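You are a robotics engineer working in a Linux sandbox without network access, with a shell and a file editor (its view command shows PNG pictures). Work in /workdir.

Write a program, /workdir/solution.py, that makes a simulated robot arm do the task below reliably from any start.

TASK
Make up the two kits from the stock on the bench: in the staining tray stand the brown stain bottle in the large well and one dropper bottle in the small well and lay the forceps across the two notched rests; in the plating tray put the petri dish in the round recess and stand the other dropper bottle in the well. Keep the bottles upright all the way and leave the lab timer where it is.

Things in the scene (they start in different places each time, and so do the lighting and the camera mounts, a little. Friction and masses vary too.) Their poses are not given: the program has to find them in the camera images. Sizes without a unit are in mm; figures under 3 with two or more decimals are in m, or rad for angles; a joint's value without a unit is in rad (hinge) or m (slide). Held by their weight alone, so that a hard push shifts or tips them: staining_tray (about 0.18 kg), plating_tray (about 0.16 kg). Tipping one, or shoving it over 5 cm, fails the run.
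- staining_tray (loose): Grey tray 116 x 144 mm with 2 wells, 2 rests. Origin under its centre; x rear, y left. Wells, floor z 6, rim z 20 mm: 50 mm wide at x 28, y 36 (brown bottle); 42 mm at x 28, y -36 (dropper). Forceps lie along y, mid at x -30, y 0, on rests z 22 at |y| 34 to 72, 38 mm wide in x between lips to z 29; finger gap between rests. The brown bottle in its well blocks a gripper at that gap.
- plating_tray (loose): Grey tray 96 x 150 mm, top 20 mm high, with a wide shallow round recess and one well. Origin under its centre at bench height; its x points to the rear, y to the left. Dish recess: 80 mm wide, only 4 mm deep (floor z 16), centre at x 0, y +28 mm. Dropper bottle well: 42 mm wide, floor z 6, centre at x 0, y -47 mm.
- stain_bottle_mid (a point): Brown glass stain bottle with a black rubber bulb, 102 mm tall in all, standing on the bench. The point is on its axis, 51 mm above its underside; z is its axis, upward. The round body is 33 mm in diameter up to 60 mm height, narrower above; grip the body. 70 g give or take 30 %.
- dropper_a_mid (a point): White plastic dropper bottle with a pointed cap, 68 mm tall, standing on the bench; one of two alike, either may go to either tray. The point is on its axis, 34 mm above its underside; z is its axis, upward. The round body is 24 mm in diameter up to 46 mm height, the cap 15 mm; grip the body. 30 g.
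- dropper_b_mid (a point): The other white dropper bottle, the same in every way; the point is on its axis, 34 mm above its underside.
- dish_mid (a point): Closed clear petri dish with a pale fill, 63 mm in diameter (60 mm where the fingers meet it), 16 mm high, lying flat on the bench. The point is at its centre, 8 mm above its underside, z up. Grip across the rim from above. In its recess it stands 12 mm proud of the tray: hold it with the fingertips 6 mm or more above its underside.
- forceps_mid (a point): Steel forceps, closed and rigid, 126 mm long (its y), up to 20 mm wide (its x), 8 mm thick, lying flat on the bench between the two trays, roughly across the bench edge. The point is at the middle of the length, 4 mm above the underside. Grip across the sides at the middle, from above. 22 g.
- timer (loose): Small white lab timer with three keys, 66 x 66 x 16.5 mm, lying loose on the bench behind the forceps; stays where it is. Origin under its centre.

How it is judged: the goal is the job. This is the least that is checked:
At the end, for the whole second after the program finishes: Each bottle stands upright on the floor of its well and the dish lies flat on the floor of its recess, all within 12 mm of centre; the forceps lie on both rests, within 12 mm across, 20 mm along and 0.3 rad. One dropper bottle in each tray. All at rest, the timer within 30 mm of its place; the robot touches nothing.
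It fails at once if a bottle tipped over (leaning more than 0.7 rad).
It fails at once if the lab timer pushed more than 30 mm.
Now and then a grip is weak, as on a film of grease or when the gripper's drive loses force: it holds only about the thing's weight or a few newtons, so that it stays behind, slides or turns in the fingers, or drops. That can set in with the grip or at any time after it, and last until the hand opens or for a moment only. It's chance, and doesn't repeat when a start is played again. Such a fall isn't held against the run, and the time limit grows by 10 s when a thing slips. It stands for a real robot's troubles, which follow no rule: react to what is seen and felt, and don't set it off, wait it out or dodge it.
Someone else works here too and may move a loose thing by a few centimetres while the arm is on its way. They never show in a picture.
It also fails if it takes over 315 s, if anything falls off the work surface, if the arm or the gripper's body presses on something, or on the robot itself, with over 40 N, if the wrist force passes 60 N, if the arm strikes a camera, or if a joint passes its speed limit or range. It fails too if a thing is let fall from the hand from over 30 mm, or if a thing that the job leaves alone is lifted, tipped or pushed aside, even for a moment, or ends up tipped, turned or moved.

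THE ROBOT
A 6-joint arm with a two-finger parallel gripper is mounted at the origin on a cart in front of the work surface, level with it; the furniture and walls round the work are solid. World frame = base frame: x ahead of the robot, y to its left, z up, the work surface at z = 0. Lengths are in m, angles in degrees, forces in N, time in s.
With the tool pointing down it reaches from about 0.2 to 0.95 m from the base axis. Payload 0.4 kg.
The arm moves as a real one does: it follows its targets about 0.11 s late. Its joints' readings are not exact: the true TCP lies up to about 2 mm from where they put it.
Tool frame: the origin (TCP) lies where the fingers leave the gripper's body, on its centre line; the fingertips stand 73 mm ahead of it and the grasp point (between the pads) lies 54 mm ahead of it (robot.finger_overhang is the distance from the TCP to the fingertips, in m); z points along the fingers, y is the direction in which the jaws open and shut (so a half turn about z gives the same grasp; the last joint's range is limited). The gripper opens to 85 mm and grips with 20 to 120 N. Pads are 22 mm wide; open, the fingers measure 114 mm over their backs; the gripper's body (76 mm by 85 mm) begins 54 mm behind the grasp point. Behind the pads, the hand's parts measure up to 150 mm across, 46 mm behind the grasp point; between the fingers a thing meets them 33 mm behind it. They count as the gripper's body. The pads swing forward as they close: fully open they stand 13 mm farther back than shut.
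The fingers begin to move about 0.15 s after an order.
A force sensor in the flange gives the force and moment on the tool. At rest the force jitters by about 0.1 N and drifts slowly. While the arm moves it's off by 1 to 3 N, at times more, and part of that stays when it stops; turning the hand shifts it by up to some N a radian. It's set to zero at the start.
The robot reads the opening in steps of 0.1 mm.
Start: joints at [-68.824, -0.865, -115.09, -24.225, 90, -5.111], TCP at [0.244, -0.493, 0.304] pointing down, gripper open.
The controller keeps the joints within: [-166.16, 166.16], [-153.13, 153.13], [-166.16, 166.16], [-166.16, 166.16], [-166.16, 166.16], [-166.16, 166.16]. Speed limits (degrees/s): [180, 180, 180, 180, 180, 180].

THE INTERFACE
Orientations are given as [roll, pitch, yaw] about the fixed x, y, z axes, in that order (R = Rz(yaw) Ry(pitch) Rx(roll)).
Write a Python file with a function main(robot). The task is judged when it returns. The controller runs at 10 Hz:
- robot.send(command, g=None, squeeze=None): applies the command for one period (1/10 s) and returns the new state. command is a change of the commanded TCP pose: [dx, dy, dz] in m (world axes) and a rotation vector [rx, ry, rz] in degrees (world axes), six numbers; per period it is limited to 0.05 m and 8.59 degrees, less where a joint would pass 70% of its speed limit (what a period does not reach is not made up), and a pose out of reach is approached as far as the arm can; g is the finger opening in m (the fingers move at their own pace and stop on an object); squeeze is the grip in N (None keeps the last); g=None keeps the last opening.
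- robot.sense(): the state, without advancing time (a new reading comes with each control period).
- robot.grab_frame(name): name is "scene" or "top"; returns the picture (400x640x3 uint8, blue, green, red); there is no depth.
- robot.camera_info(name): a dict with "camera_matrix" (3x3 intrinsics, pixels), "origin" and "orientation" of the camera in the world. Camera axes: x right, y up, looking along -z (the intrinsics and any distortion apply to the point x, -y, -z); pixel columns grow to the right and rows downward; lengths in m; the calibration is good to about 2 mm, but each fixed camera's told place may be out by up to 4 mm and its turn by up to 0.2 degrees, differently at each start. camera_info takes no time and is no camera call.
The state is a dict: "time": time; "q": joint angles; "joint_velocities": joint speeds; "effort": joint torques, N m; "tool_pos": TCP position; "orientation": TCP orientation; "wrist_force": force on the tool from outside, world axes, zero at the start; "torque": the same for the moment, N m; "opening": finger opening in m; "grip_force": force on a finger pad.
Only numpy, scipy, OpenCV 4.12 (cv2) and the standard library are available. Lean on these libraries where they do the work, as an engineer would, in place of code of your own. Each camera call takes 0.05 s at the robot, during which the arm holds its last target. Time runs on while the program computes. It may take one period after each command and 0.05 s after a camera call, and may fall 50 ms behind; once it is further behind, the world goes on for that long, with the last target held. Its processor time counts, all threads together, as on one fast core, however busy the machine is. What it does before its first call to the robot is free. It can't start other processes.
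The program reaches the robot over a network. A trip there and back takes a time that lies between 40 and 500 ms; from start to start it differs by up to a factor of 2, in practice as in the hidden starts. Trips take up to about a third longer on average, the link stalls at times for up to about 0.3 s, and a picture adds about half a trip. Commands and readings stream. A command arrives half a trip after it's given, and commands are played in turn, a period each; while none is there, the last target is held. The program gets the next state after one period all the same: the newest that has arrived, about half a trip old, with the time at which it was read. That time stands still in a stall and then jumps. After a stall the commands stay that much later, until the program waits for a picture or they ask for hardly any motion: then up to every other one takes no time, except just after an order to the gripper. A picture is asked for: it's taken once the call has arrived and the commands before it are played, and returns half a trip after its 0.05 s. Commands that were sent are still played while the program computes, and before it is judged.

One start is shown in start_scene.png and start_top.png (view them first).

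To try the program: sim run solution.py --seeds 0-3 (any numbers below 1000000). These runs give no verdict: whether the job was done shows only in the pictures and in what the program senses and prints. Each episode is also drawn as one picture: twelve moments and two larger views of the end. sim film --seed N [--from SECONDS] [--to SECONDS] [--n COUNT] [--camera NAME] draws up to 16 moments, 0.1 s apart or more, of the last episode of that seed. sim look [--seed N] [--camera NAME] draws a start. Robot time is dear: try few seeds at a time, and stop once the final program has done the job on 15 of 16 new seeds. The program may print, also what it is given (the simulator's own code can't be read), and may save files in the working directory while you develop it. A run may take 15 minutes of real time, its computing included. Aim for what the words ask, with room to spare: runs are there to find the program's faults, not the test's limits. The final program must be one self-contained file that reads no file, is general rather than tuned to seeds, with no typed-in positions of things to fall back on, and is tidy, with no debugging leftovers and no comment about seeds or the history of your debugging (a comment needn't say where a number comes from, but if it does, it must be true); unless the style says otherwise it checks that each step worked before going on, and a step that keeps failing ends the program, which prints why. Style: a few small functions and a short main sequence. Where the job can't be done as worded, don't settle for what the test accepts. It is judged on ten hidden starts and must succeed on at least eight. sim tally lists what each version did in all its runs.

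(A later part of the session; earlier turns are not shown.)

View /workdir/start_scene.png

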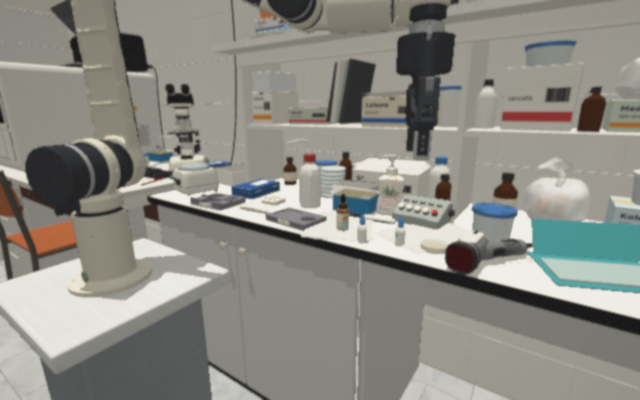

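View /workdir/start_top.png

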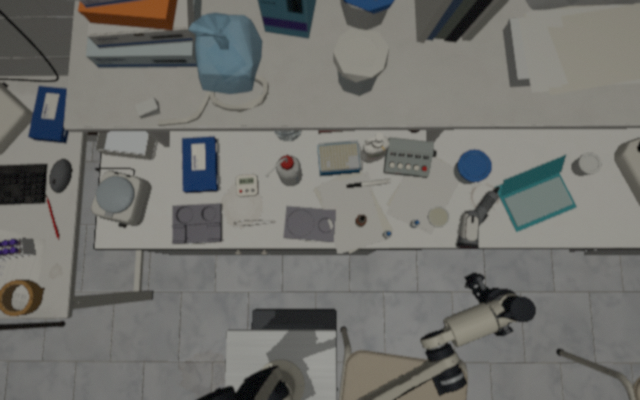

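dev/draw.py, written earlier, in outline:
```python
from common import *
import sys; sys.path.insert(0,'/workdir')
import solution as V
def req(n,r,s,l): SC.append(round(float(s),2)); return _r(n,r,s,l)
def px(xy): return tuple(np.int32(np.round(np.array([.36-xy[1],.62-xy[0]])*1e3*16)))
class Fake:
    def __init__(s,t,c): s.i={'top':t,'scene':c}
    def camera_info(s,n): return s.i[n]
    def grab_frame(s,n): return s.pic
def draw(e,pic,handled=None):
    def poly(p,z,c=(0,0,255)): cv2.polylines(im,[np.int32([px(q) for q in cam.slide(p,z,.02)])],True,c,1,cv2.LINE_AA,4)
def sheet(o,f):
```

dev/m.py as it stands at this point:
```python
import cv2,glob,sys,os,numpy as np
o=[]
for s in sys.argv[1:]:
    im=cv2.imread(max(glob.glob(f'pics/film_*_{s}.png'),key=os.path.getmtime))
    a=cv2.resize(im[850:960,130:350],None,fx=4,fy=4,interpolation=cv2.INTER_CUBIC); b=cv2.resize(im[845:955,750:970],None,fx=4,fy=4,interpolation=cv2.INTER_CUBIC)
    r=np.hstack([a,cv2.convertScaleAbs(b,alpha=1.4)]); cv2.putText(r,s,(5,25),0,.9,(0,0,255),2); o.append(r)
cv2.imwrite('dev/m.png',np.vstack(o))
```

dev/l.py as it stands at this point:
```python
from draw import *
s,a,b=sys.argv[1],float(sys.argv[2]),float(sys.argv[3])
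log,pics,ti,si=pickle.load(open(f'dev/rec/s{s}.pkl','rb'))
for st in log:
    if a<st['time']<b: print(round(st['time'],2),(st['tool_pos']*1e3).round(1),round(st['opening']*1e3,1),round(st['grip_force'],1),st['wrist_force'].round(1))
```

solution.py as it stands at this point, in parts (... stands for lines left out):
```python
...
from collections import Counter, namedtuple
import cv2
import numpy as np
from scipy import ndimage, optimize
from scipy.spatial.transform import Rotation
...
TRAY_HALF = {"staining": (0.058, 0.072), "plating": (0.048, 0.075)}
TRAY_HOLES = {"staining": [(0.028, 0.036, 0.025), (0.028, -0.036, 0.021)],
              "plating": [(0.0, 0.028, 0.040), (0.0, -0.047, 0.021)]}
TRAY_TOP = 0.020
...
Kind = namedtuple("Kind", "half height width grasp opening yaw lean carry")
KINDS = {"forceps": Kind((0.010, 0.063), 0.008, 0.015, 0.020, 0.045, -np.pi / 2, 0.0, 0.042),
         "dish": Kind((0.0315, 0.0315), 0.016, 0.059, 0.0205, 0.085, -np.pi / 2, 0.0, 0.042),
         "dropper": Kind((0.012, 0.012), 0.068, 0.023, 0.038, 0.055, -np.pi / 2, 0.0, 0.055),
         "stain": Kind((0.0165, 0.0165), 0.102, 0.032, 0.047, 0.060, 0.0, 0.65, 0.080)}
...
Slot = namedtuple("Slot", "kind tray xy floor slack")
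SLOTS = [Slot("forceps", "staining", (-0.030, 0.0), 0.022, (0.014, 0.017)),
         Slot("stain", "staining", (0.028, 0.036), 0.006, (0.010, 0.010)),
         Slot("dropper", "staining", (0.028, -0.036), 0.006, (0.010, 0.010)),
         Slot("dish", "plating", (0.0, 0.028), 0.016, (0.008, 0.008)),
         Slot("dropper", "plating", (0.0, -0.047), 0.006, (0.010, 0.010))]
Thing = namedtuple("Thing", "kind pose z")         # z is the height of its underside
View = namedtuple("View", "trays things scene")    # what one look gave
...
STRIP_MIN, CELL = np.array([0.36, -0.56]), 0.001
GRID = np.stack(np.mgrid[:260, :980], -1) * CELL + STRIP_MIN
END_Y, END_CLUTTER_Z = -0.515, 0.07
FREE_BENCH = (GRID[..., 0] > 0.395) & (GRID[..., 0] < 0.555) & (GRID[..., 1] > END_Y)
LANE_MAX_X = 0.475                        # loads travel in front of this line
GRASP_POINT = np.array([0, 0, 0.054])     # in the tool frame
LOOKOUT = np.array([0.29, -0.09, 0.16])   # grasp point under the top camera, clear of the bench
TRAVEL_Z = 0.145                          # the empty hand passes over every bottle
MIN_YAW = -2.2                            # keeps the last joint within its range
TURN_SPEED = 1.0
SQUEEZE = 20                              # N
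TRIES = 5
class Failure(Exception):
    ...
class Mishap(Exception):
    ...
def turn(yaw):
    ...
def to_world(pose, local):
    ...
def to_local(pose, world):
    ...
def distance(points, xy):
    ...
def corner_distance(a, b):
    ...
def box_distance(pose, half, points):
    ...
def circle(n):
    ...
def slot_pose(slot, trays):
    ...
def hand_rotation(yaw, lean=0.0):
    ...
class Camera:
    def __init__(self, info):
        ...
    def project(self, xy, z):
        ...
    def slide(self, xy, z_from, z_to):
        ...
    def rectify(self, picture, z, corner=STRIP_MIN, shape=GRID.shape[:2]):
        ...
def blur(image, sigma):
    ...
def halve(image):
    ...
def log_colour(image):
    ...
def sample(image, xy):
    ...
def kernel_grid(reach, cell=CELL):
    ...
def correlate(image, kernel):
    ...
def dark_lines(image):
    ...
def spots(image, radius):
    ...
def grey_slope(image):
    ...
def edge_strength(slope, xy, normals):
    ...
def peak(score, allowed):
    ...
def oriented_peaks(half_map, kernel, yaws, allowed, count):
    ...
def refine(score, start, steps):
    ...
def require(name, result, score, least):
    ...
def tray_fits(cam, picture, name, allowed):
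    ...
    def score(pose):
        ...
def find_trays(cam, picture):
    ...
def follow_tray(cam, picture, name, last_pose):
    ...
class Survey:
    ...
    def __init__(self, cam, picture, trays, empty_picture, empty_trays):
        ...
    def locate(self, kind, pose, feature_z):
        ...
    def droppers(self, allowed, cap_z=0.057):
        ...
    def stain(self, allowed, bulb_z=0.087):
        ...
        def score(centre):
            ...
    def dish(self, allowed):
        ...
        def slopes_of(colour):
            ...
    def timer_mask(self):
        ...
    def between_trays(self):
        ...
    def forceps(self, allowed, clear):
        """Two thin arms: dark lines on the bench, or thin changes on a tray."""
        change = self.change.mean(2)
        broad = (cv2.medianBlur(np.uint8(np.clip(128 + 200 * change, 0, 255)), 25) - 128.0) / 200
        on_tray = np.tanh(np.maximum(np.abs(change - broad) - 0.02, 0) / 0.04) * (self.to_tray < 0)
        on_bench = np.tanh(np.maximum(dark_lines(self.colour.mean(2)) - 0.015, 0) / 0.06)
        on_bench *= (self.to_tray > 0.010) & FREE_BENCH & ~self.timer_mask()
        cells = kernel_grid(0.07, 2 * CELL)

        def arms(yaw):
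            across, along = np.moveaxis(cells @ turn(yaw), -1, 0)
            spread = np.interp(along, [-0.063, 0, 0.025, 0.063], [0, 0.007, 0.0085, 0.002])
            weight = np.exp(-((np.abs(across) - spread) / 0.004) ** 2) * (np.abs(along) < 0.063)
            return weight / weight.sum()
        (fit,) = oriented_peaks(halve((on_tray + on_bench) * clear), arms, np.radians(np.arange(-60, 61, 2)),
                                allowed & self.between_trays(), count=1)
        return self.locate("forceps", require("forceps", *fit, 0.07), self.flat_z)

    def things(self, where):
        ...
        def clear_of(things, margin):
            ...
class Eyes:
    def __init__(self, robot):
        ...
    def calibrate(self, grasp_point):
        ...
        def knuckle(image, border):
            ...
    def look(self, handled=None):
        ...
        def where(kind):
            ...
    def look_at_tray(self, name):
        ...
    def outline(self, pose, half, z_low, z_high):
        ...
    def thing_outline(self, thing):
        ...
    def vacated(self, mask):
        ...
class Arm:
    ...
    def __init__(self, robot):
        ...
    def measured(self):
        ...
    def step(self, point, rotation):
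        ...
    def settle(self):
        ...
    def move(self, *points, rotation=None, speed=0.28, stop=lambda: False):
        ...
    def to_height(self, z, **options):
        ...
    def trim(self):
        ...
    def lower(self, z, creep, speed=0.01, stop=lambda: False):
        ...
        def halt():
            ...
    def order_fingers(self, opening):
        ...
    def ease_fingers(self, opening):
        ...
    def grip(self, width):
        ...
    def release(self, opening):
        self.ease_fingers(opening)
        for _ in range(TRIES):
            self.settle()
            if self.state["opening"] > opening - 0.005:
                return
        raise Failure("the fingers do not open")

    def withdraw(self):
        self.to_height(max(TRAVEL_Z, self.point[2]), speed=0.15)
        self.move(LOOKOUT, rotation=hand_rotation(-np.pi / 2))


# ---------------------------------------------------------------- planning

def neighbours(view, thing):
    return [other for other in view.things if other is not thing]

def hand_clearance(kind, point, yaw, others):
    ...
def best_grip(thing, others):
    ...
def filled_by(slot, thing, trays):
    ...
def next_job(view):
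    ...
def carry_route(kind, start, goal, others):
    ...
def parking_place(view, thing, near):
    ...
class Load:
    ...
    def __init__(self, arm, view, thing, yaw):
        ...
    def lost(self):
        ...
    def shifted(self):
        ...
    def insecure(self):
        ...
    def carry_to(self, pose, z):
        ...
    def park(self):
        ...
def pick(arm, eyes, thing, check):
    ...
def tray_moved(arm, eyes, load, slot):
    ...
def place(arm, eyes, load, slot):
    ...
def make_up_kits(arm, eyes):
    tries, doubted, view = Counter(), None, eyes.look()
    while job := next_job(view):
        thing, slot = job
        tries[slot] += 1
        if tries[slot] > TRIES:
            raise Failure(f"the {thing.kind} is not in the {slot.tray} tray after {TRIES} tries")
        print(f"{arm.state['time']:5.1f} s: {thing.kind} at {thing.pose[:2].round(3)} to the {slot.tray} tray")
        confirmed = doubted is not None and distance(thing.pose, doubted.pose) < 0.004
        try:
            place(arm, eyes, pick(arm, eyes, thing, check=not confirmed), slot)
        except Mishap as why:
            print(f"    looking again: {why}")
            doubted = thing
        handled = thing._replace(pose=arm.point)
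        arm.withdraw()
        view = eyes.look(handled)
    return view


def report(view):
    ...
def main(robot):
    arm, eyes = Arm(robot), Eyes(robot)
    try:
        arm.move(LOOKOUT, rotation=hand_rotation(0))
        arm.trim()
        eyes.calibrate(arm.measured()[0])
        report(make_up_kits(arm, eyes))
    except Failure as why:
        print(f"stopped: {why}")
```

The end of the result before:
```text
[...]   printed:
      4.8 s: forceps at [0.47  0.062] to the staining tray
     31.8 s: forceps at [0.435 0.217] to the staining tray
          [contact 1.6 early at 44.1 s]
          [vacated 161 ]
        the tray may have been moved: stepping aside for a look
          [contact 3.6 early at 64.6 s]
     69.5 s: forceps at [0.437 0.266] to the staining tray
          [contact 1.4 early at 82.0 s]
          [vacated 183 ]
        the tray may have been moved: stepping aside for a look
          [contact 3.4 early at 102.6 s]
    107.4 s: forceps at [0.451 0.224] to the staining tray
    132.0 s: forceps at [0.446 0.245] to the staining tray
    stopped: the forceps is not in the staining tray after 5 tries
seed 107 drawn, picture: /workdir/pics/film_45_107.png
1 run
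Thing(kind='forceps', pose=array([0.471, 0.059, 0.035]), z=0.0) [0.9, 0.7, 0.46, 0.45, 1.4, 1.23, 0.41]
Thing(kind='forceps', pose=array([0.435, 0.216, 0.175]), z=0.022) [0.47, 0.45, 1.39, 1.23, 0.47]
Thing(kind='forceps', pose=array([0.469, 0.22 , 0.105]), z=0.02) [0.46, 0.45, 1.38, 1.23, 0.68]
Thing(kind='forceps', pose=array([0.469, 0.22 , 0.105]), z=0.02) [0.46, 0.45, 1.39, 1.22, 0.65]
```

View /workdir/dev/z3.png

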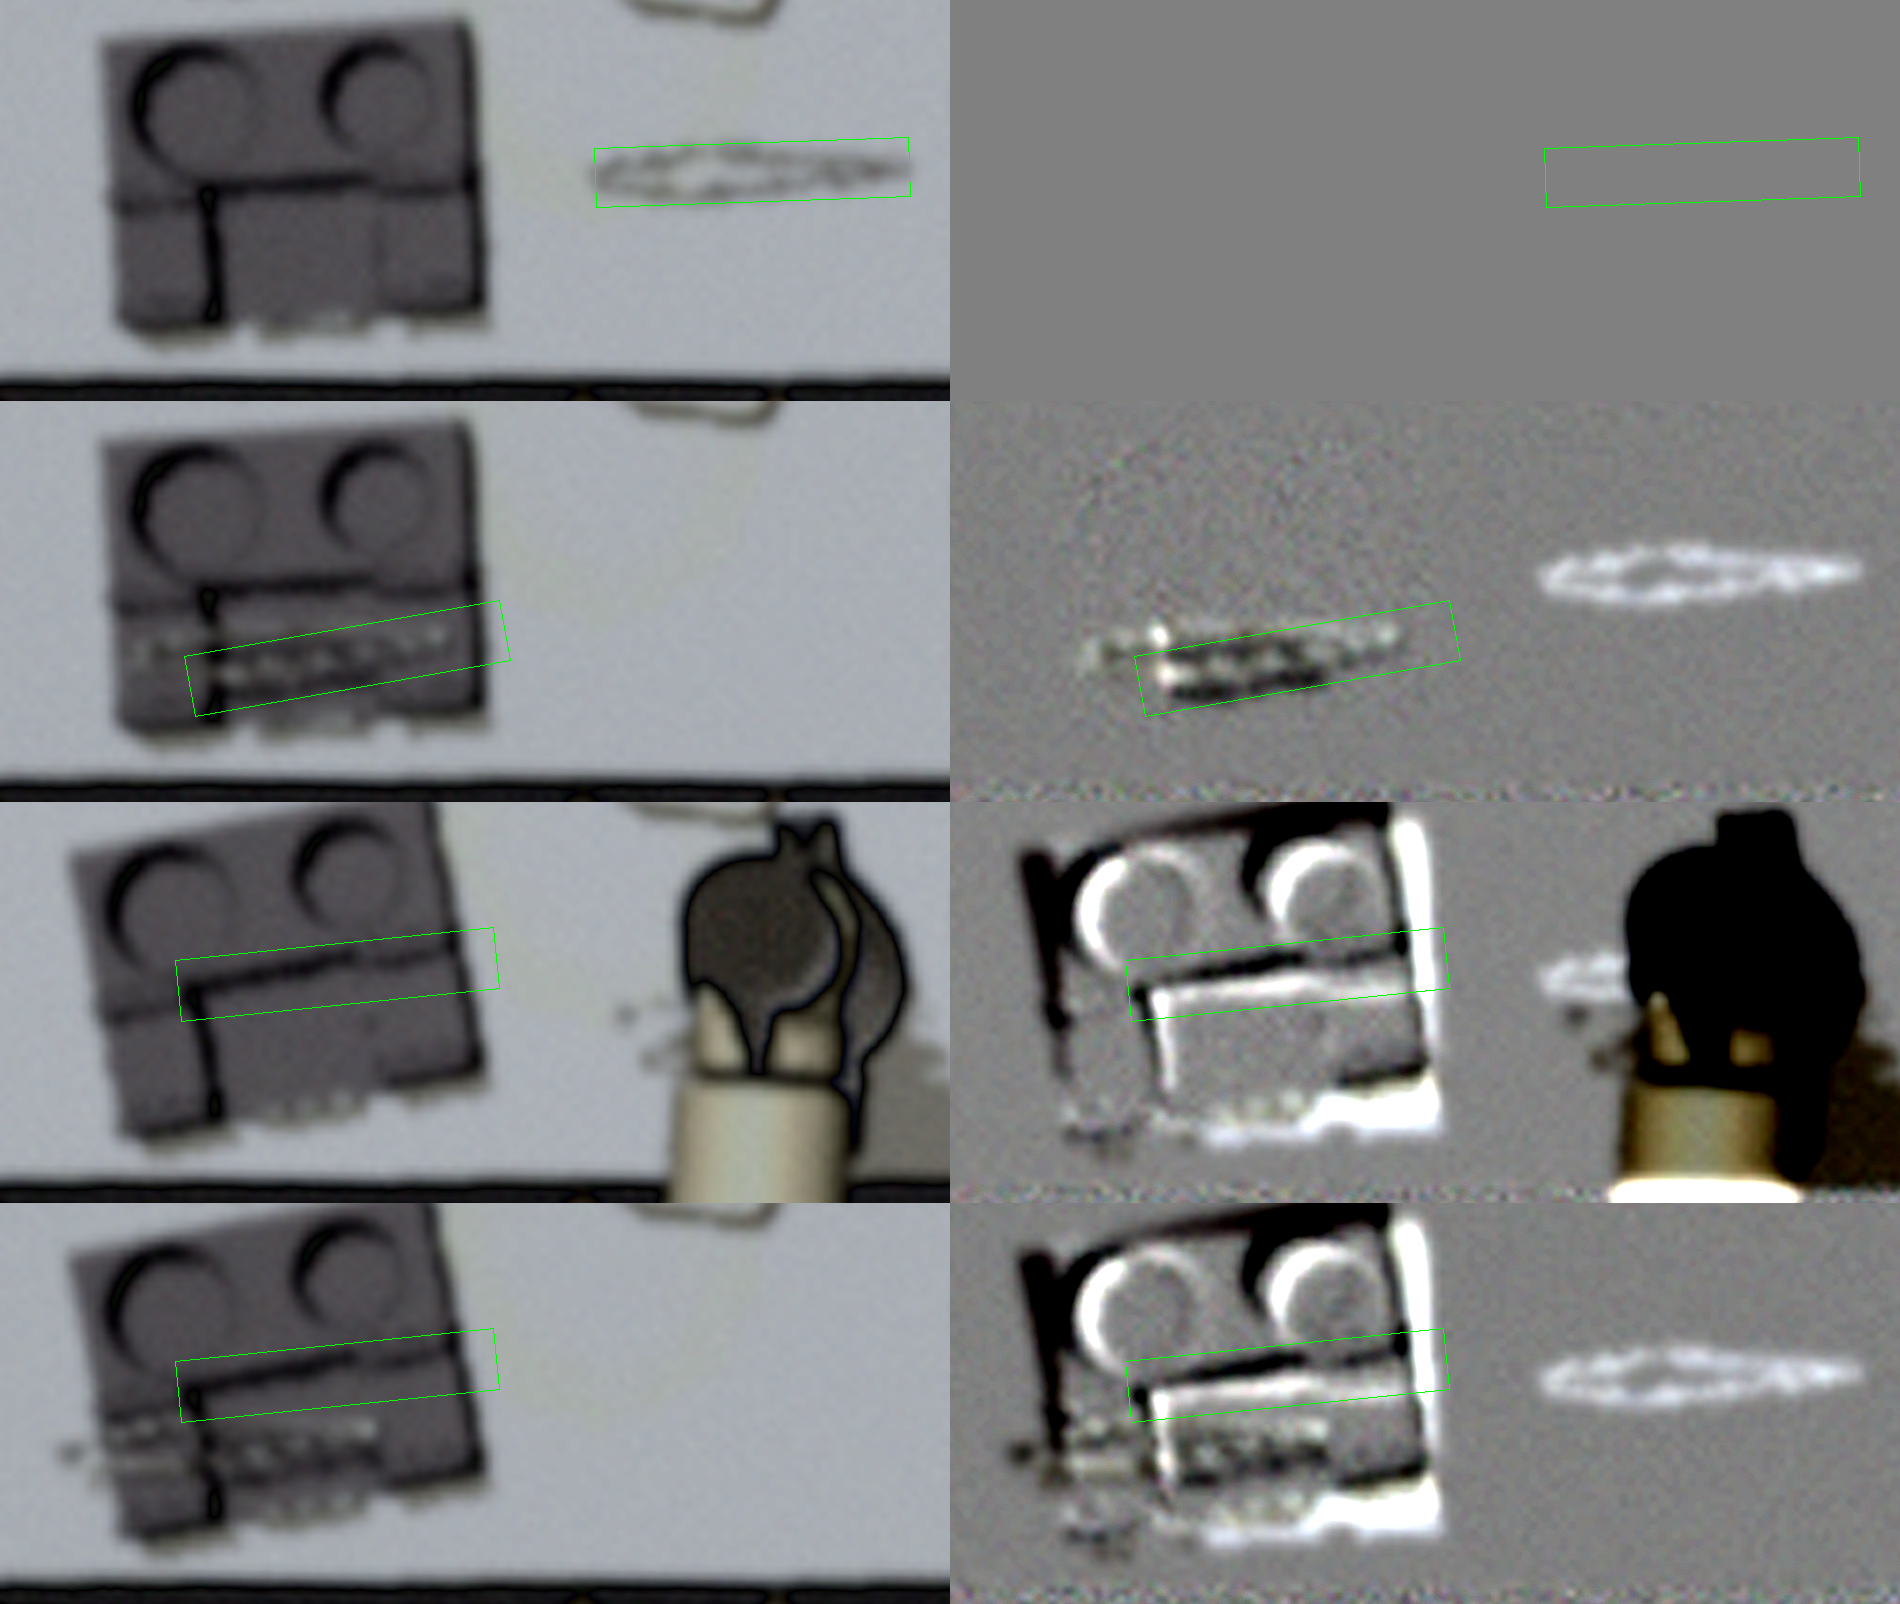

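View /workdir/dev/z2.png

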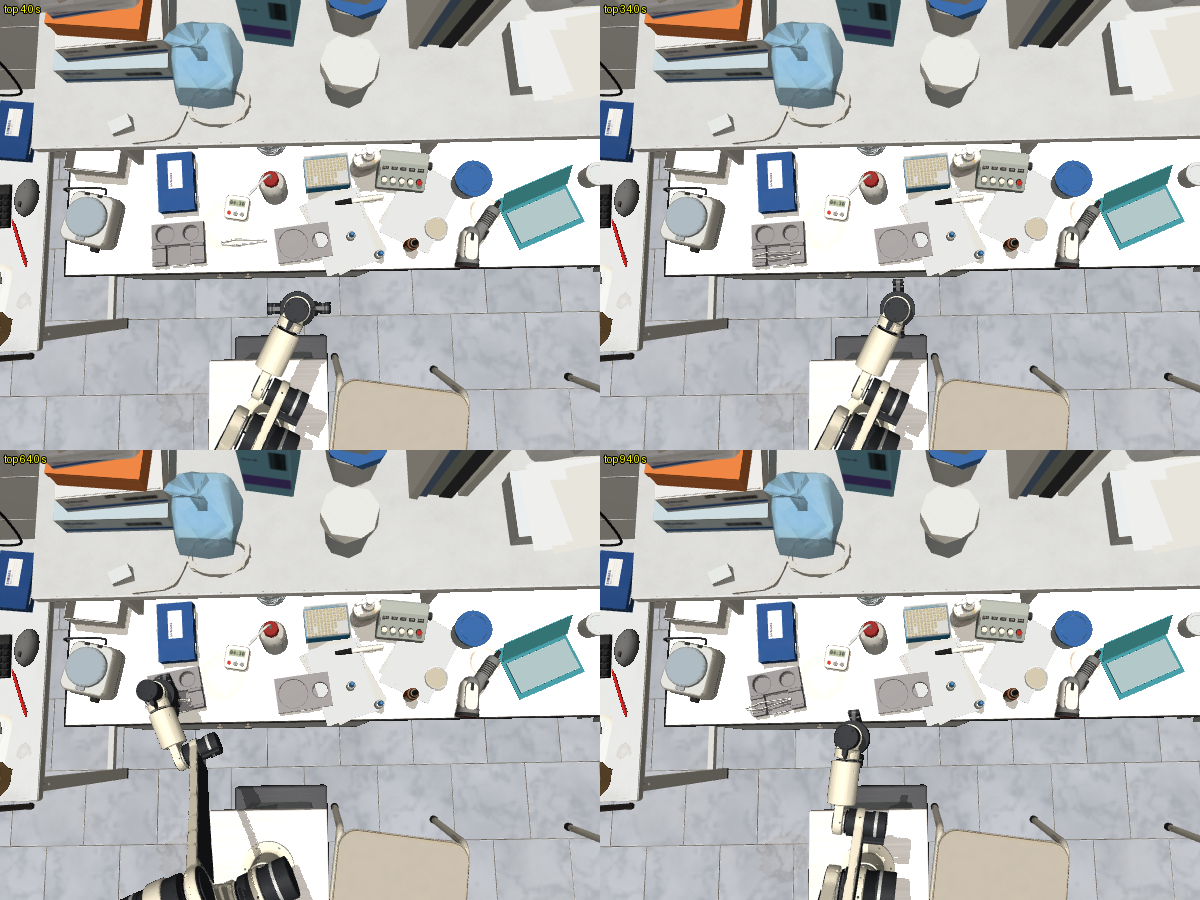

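```bash
cd /workdir; cat > dev/t5.py <<'E'
from draw import *
src=open('solution.py').read()
old=src[src.index("        broad = (cv2.medianBlur"):src.index("        on_bench = np.tanh")]
cases=[]
for s in (0,1,2,3,4,5,6,7,8,9,10,11,12,13,14,107):
    log,pics,ti,si=pickle.load(open(f'dev/rec/s{s}.pkl','rb')); tops=[p for p in pics if p[0]=='top'][1:]
    cam=V.Camera(ti); tr=V.find_trays(cam,tops[0][2])
    k=3 if s in(2,14) else 1
    cases.append((s,cam,tops[k][2],tr,tops[0][2]))
for win,dk,th,sc in ((25,1,.02,.04),(45,1,.02,.02),(45,.5,.015,.02),(45,.3,.015,.02),(45,0,.015,.02),(45,.3,.01,.015),(45,.5,.01,.01)):
    new=f'''        change -= (cv2.medianBlur(np.uint8(np.clip(128 + 200 * change, 0, 255)), {win}) - 128.0) / 200
        on_tray = np.tanh(np.maximum(np.abs(change) - {th}, 0) / {sc}) * np.where(change > 0, 1, {dk}) * (self.to_tray < 0)
'''
    ns={}; exec(src.replace(old,new),ns); R=[]; ns['require']=lambda n,r,s,l:(R.append(s),r)[1]; out=[]
    for s,cam,p,tr,e in cases:
        t=ns['Survey'](cam,p,tr,e,tr).forceps(V.FREE_BENCH,1); q=V.slot_pose(V.SLOTS[0],tr)
        out.append(np.r_[1e3*V.to_local(q,t.pose[:2]),60*(t.pose[2]-q[2])])
    print(win,dk,th,sc,'min score %.2f'%min(R)); print(np.round(out).astype(int).T)
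E
python3 dev/t5.py
```

```text
25 1 0.02 0.04 min score 0.39
[[  2   1   1  -1   3  -2   0   2   0  -5   2   0   0   1   1  -4]
 [  4  -1  -4   0   2   0   1  -3  -1  -1  -4  -7   3  -2  -1 -22]
 [  3   1   0  -1   3  -3   0   0   0   2  -1  -3   1  -1   1   7]]
45 1 0.02 0.02 min score 0.55
[[  2   1   2  -1   2  -2  -2   1   0  -5   2  -1   0   1   1  -4]
 [  4  -1  -3   0   1   0   1  -4  -1   3  -4  -8   2  -2  -1 -20]
 [  3   1   2  -1   3  -1  -2   0   0   0  -1  -3  -1  -1   1   7]]
45 0.5 0.015 0.02 min score 0.39
[[ 2  2  2 -1  3  0  2  2  1  2  2  1  2  1  0  4]
 [ 4 -2 -2  1  2 -1  1 -4  3 -4 -4  3  4 -4 -2  1]
 [ 3 -1  2 -1  3 -1  2  0  2  2 -1  1  1 -1  1  1]]
45 0.3 0.015 0.02 min score 0.31
[[ 2  2  2  0  3  0  2  3  2  2  1  1  2  1 -1  3]
 [ 4 -2  1  1  2 -1  1 -3  3 -4 -5  3  4 -4 -3  1]
 [ 3 -1  2 -1  3 -1  2  2  2  2 -1  1  3 -1  1  1]]
45 0 0.015 0.02 min score 0.20
[[ 2  2  3  0  3  0  3  3  3  3  1  2  3  1 -1  3]
 [ 4 -2  2  1  2 -6  1 -3  4 -6 -4  3  5 -5 -5  1]
 [ 3 -1  2 -1  3  1  2  2  2  2 -1  1  3 -1  1  1]]
45 0.3 0.01 0.015 min score 0.38
[[ 2  2  2  0  3  0  3  3  2  3  2  2  2  1 -1  4]
 [ 4 -2  1  2  2 -2  2 -3  3 -5 -4  3  5 -5 -4  1]
 [ 3 -1  2 -1  3 -1  2  2  2  2 -1  1  3 -1  1  1]]
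45 0.5 0.01 0.01 min score 0.50
[[ 3  2  3 -1  3  0  2  3  2  2  2  1  2  1 -1  4]
 [ 3 -2  0  2  2 -1  2 -3  3 -4 -4  2  5 -4 -3  1]
 [ 3 -1  2 -1  3 -1  2  2  2  2 -1  1  3 -1  1  1]]
```

```bash
cd /workdir; python3 - <<'E'
s=open('solution.py').read()
def rep(a,b):
    global s
    assert s.count(a)==1,a
    s=s.replace(a,b)
old=s[s.index("        broad = (cv2.medianBlur"):s.index("        on_bench = np.tanh")]
rep(old,'''        change -= (cv2.medianBlur(np.uint8(np.clip(128 + 200 * change, 0, 255)), 45) - 128.0) / 200
        on_tray = np.tanh(np.maximum(np.abs(change) - 0.012, 0) / 0.015) * (self.to_tray < 0)
        on_tray[change < 0] *= 0.4    # darkening may only be their shadow
''')
rep('''    def withdraw(self):
        self.to_height(max(TRAVEL_Z, self.point[2]), speed=0.15)
''','''    def withdraw(self):
        """Always to the same posture, so that the arm's shadow is the same in every look."""
        self.to_height(max(TRAVEL_Z, self.point[2]), speed=0.15)
        self.order_fingers(0.055)
''')
rep('''        report(make_up_kits''','''        arm.withdraw()
        report(make_up_kits''')
open('solution.py','w').write(s)
E
sed -i 's/fx=4,fy=4/fx=3.6,fy=3.6/g' dev/m.py
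sim run solution.py --seeds 107,200,201,202; python3 dev/m.py 107 200 201 202
```

View /workdir/dev/m.png

```text
seed 107: ran (157.82 s, 5.67 s of it while the program computed)
  peaks (forces smoothed over 0.04 s; joint_speed as a share of its limit): {'wrist_N': 3.28, 'joint_speed': 0.38}
  printed:
      8.4 s: forceps at [0.47  0.062] to the staining tray
     34.1 s: dropper at [ 0.479 -0.232] to the staining tray
     64.0 s: dropper at [ 0.428 -0.307] to the plating tray
     90.9 s: stain at [ 0.45  -0.393] to the staining tray
    124.5 s: dish at [ 0.499 -0.469] to the plating tray
    both kits are complete; mm off centre: forceps 4, stain 3, dropper 2, dish 1, dropper 1
seed 200: ran (158.25 s, 5.67 s of it while the program computed)
  peaks (forces smoothed over 0.04 s; joint_speed as a share of its limit): {'wrist_N': 3.27, 'joint_speed': 0.38}
  printed:
      8.4 s: forceps at [0.442 0.081] to the staining tray
     34.5 s: dropper at [ 0.453 -0.233] to the staining tray
     64.8 s: dish at [ 0.485 -0.311] to the plating tray
     91.7 s: stain at [ 0.46  -0.391] to the staining tray
    125.5 s: dropper at [ 0.482 -0.468] to the plating tray
    both kits are complete; mm off centre: forceps 2, stain 2, dropper 2, dish 1, dropper 1
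seed 201: ran (214.22 s, 8.47 s of it while the program computed)
  peaks (forces smoothed over 0.04 s; joint_speed as a share of its limit): {'wrist_N': 3.49, 'joint_speed': 0.38}
  printed:
      8.4 s: forceps at [0.472 0.09 ] to the staining tray
     34.8 s: dish at [ 0.488 -0.23 ] to the plating tray
        looking again: the grip failed
     53.8 s: dish at [ 0.488 -0.23 ] to the plating tray
        looking again: the grip failed
     72.4 s: dish at [ 0.488 -0.23 ] to the plating tray
     98.0 s: dropper at [ 0.421 -0.307] to the staining tray
        looking again: the grip failed
    117.2 s: dropper at [ 0.421 -0.307] to the staining tray
    147.6 s: stain at [ 0.444 -0.391] to the staining tray
    181.3 s: dropper at [ 0.476 -0.472] to the plating tray
    both kits are complete; mm off centre: forceps 3, stain 2, dropper 2, dish 0, dropper 1
seed 202: ran (159.2 s, 5.42 s of it while the program computed)
  peaks (forces smoothed over 0.04 s; joint_speed as a share of its limit): {'wrist_N': 3.32, 'joint_speed': 0.34}
  printed:
      8.4 s: forceps at [0.451 0.082] to the staining tray
     34.3 s: dropper at [ 0.487 -0.231] to the staining tray
     64.3 s: stain at [ 0.447 -0.31 ] to the staining tray
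     97.2 s: dropper at [ 0.461 -0.385] to the plating tray
    125.5 s: dish at [ 0.495 -0.468] to the plating tray
    both kits are complete; mm off centre: forceps 4, stain 1, dropper 1, dish 2, dropper 1
seed 107 drawn, picture: /workdir/pics/film_49_107.png
seed 200 drawn, picture: /workdir/pics/film_49_200.png
seed 201 drawn, picture: /workdir/pics/film_49_201.png
seed 202 drawn, picture: /workdir/pics/film_49_202.png
4 run
```

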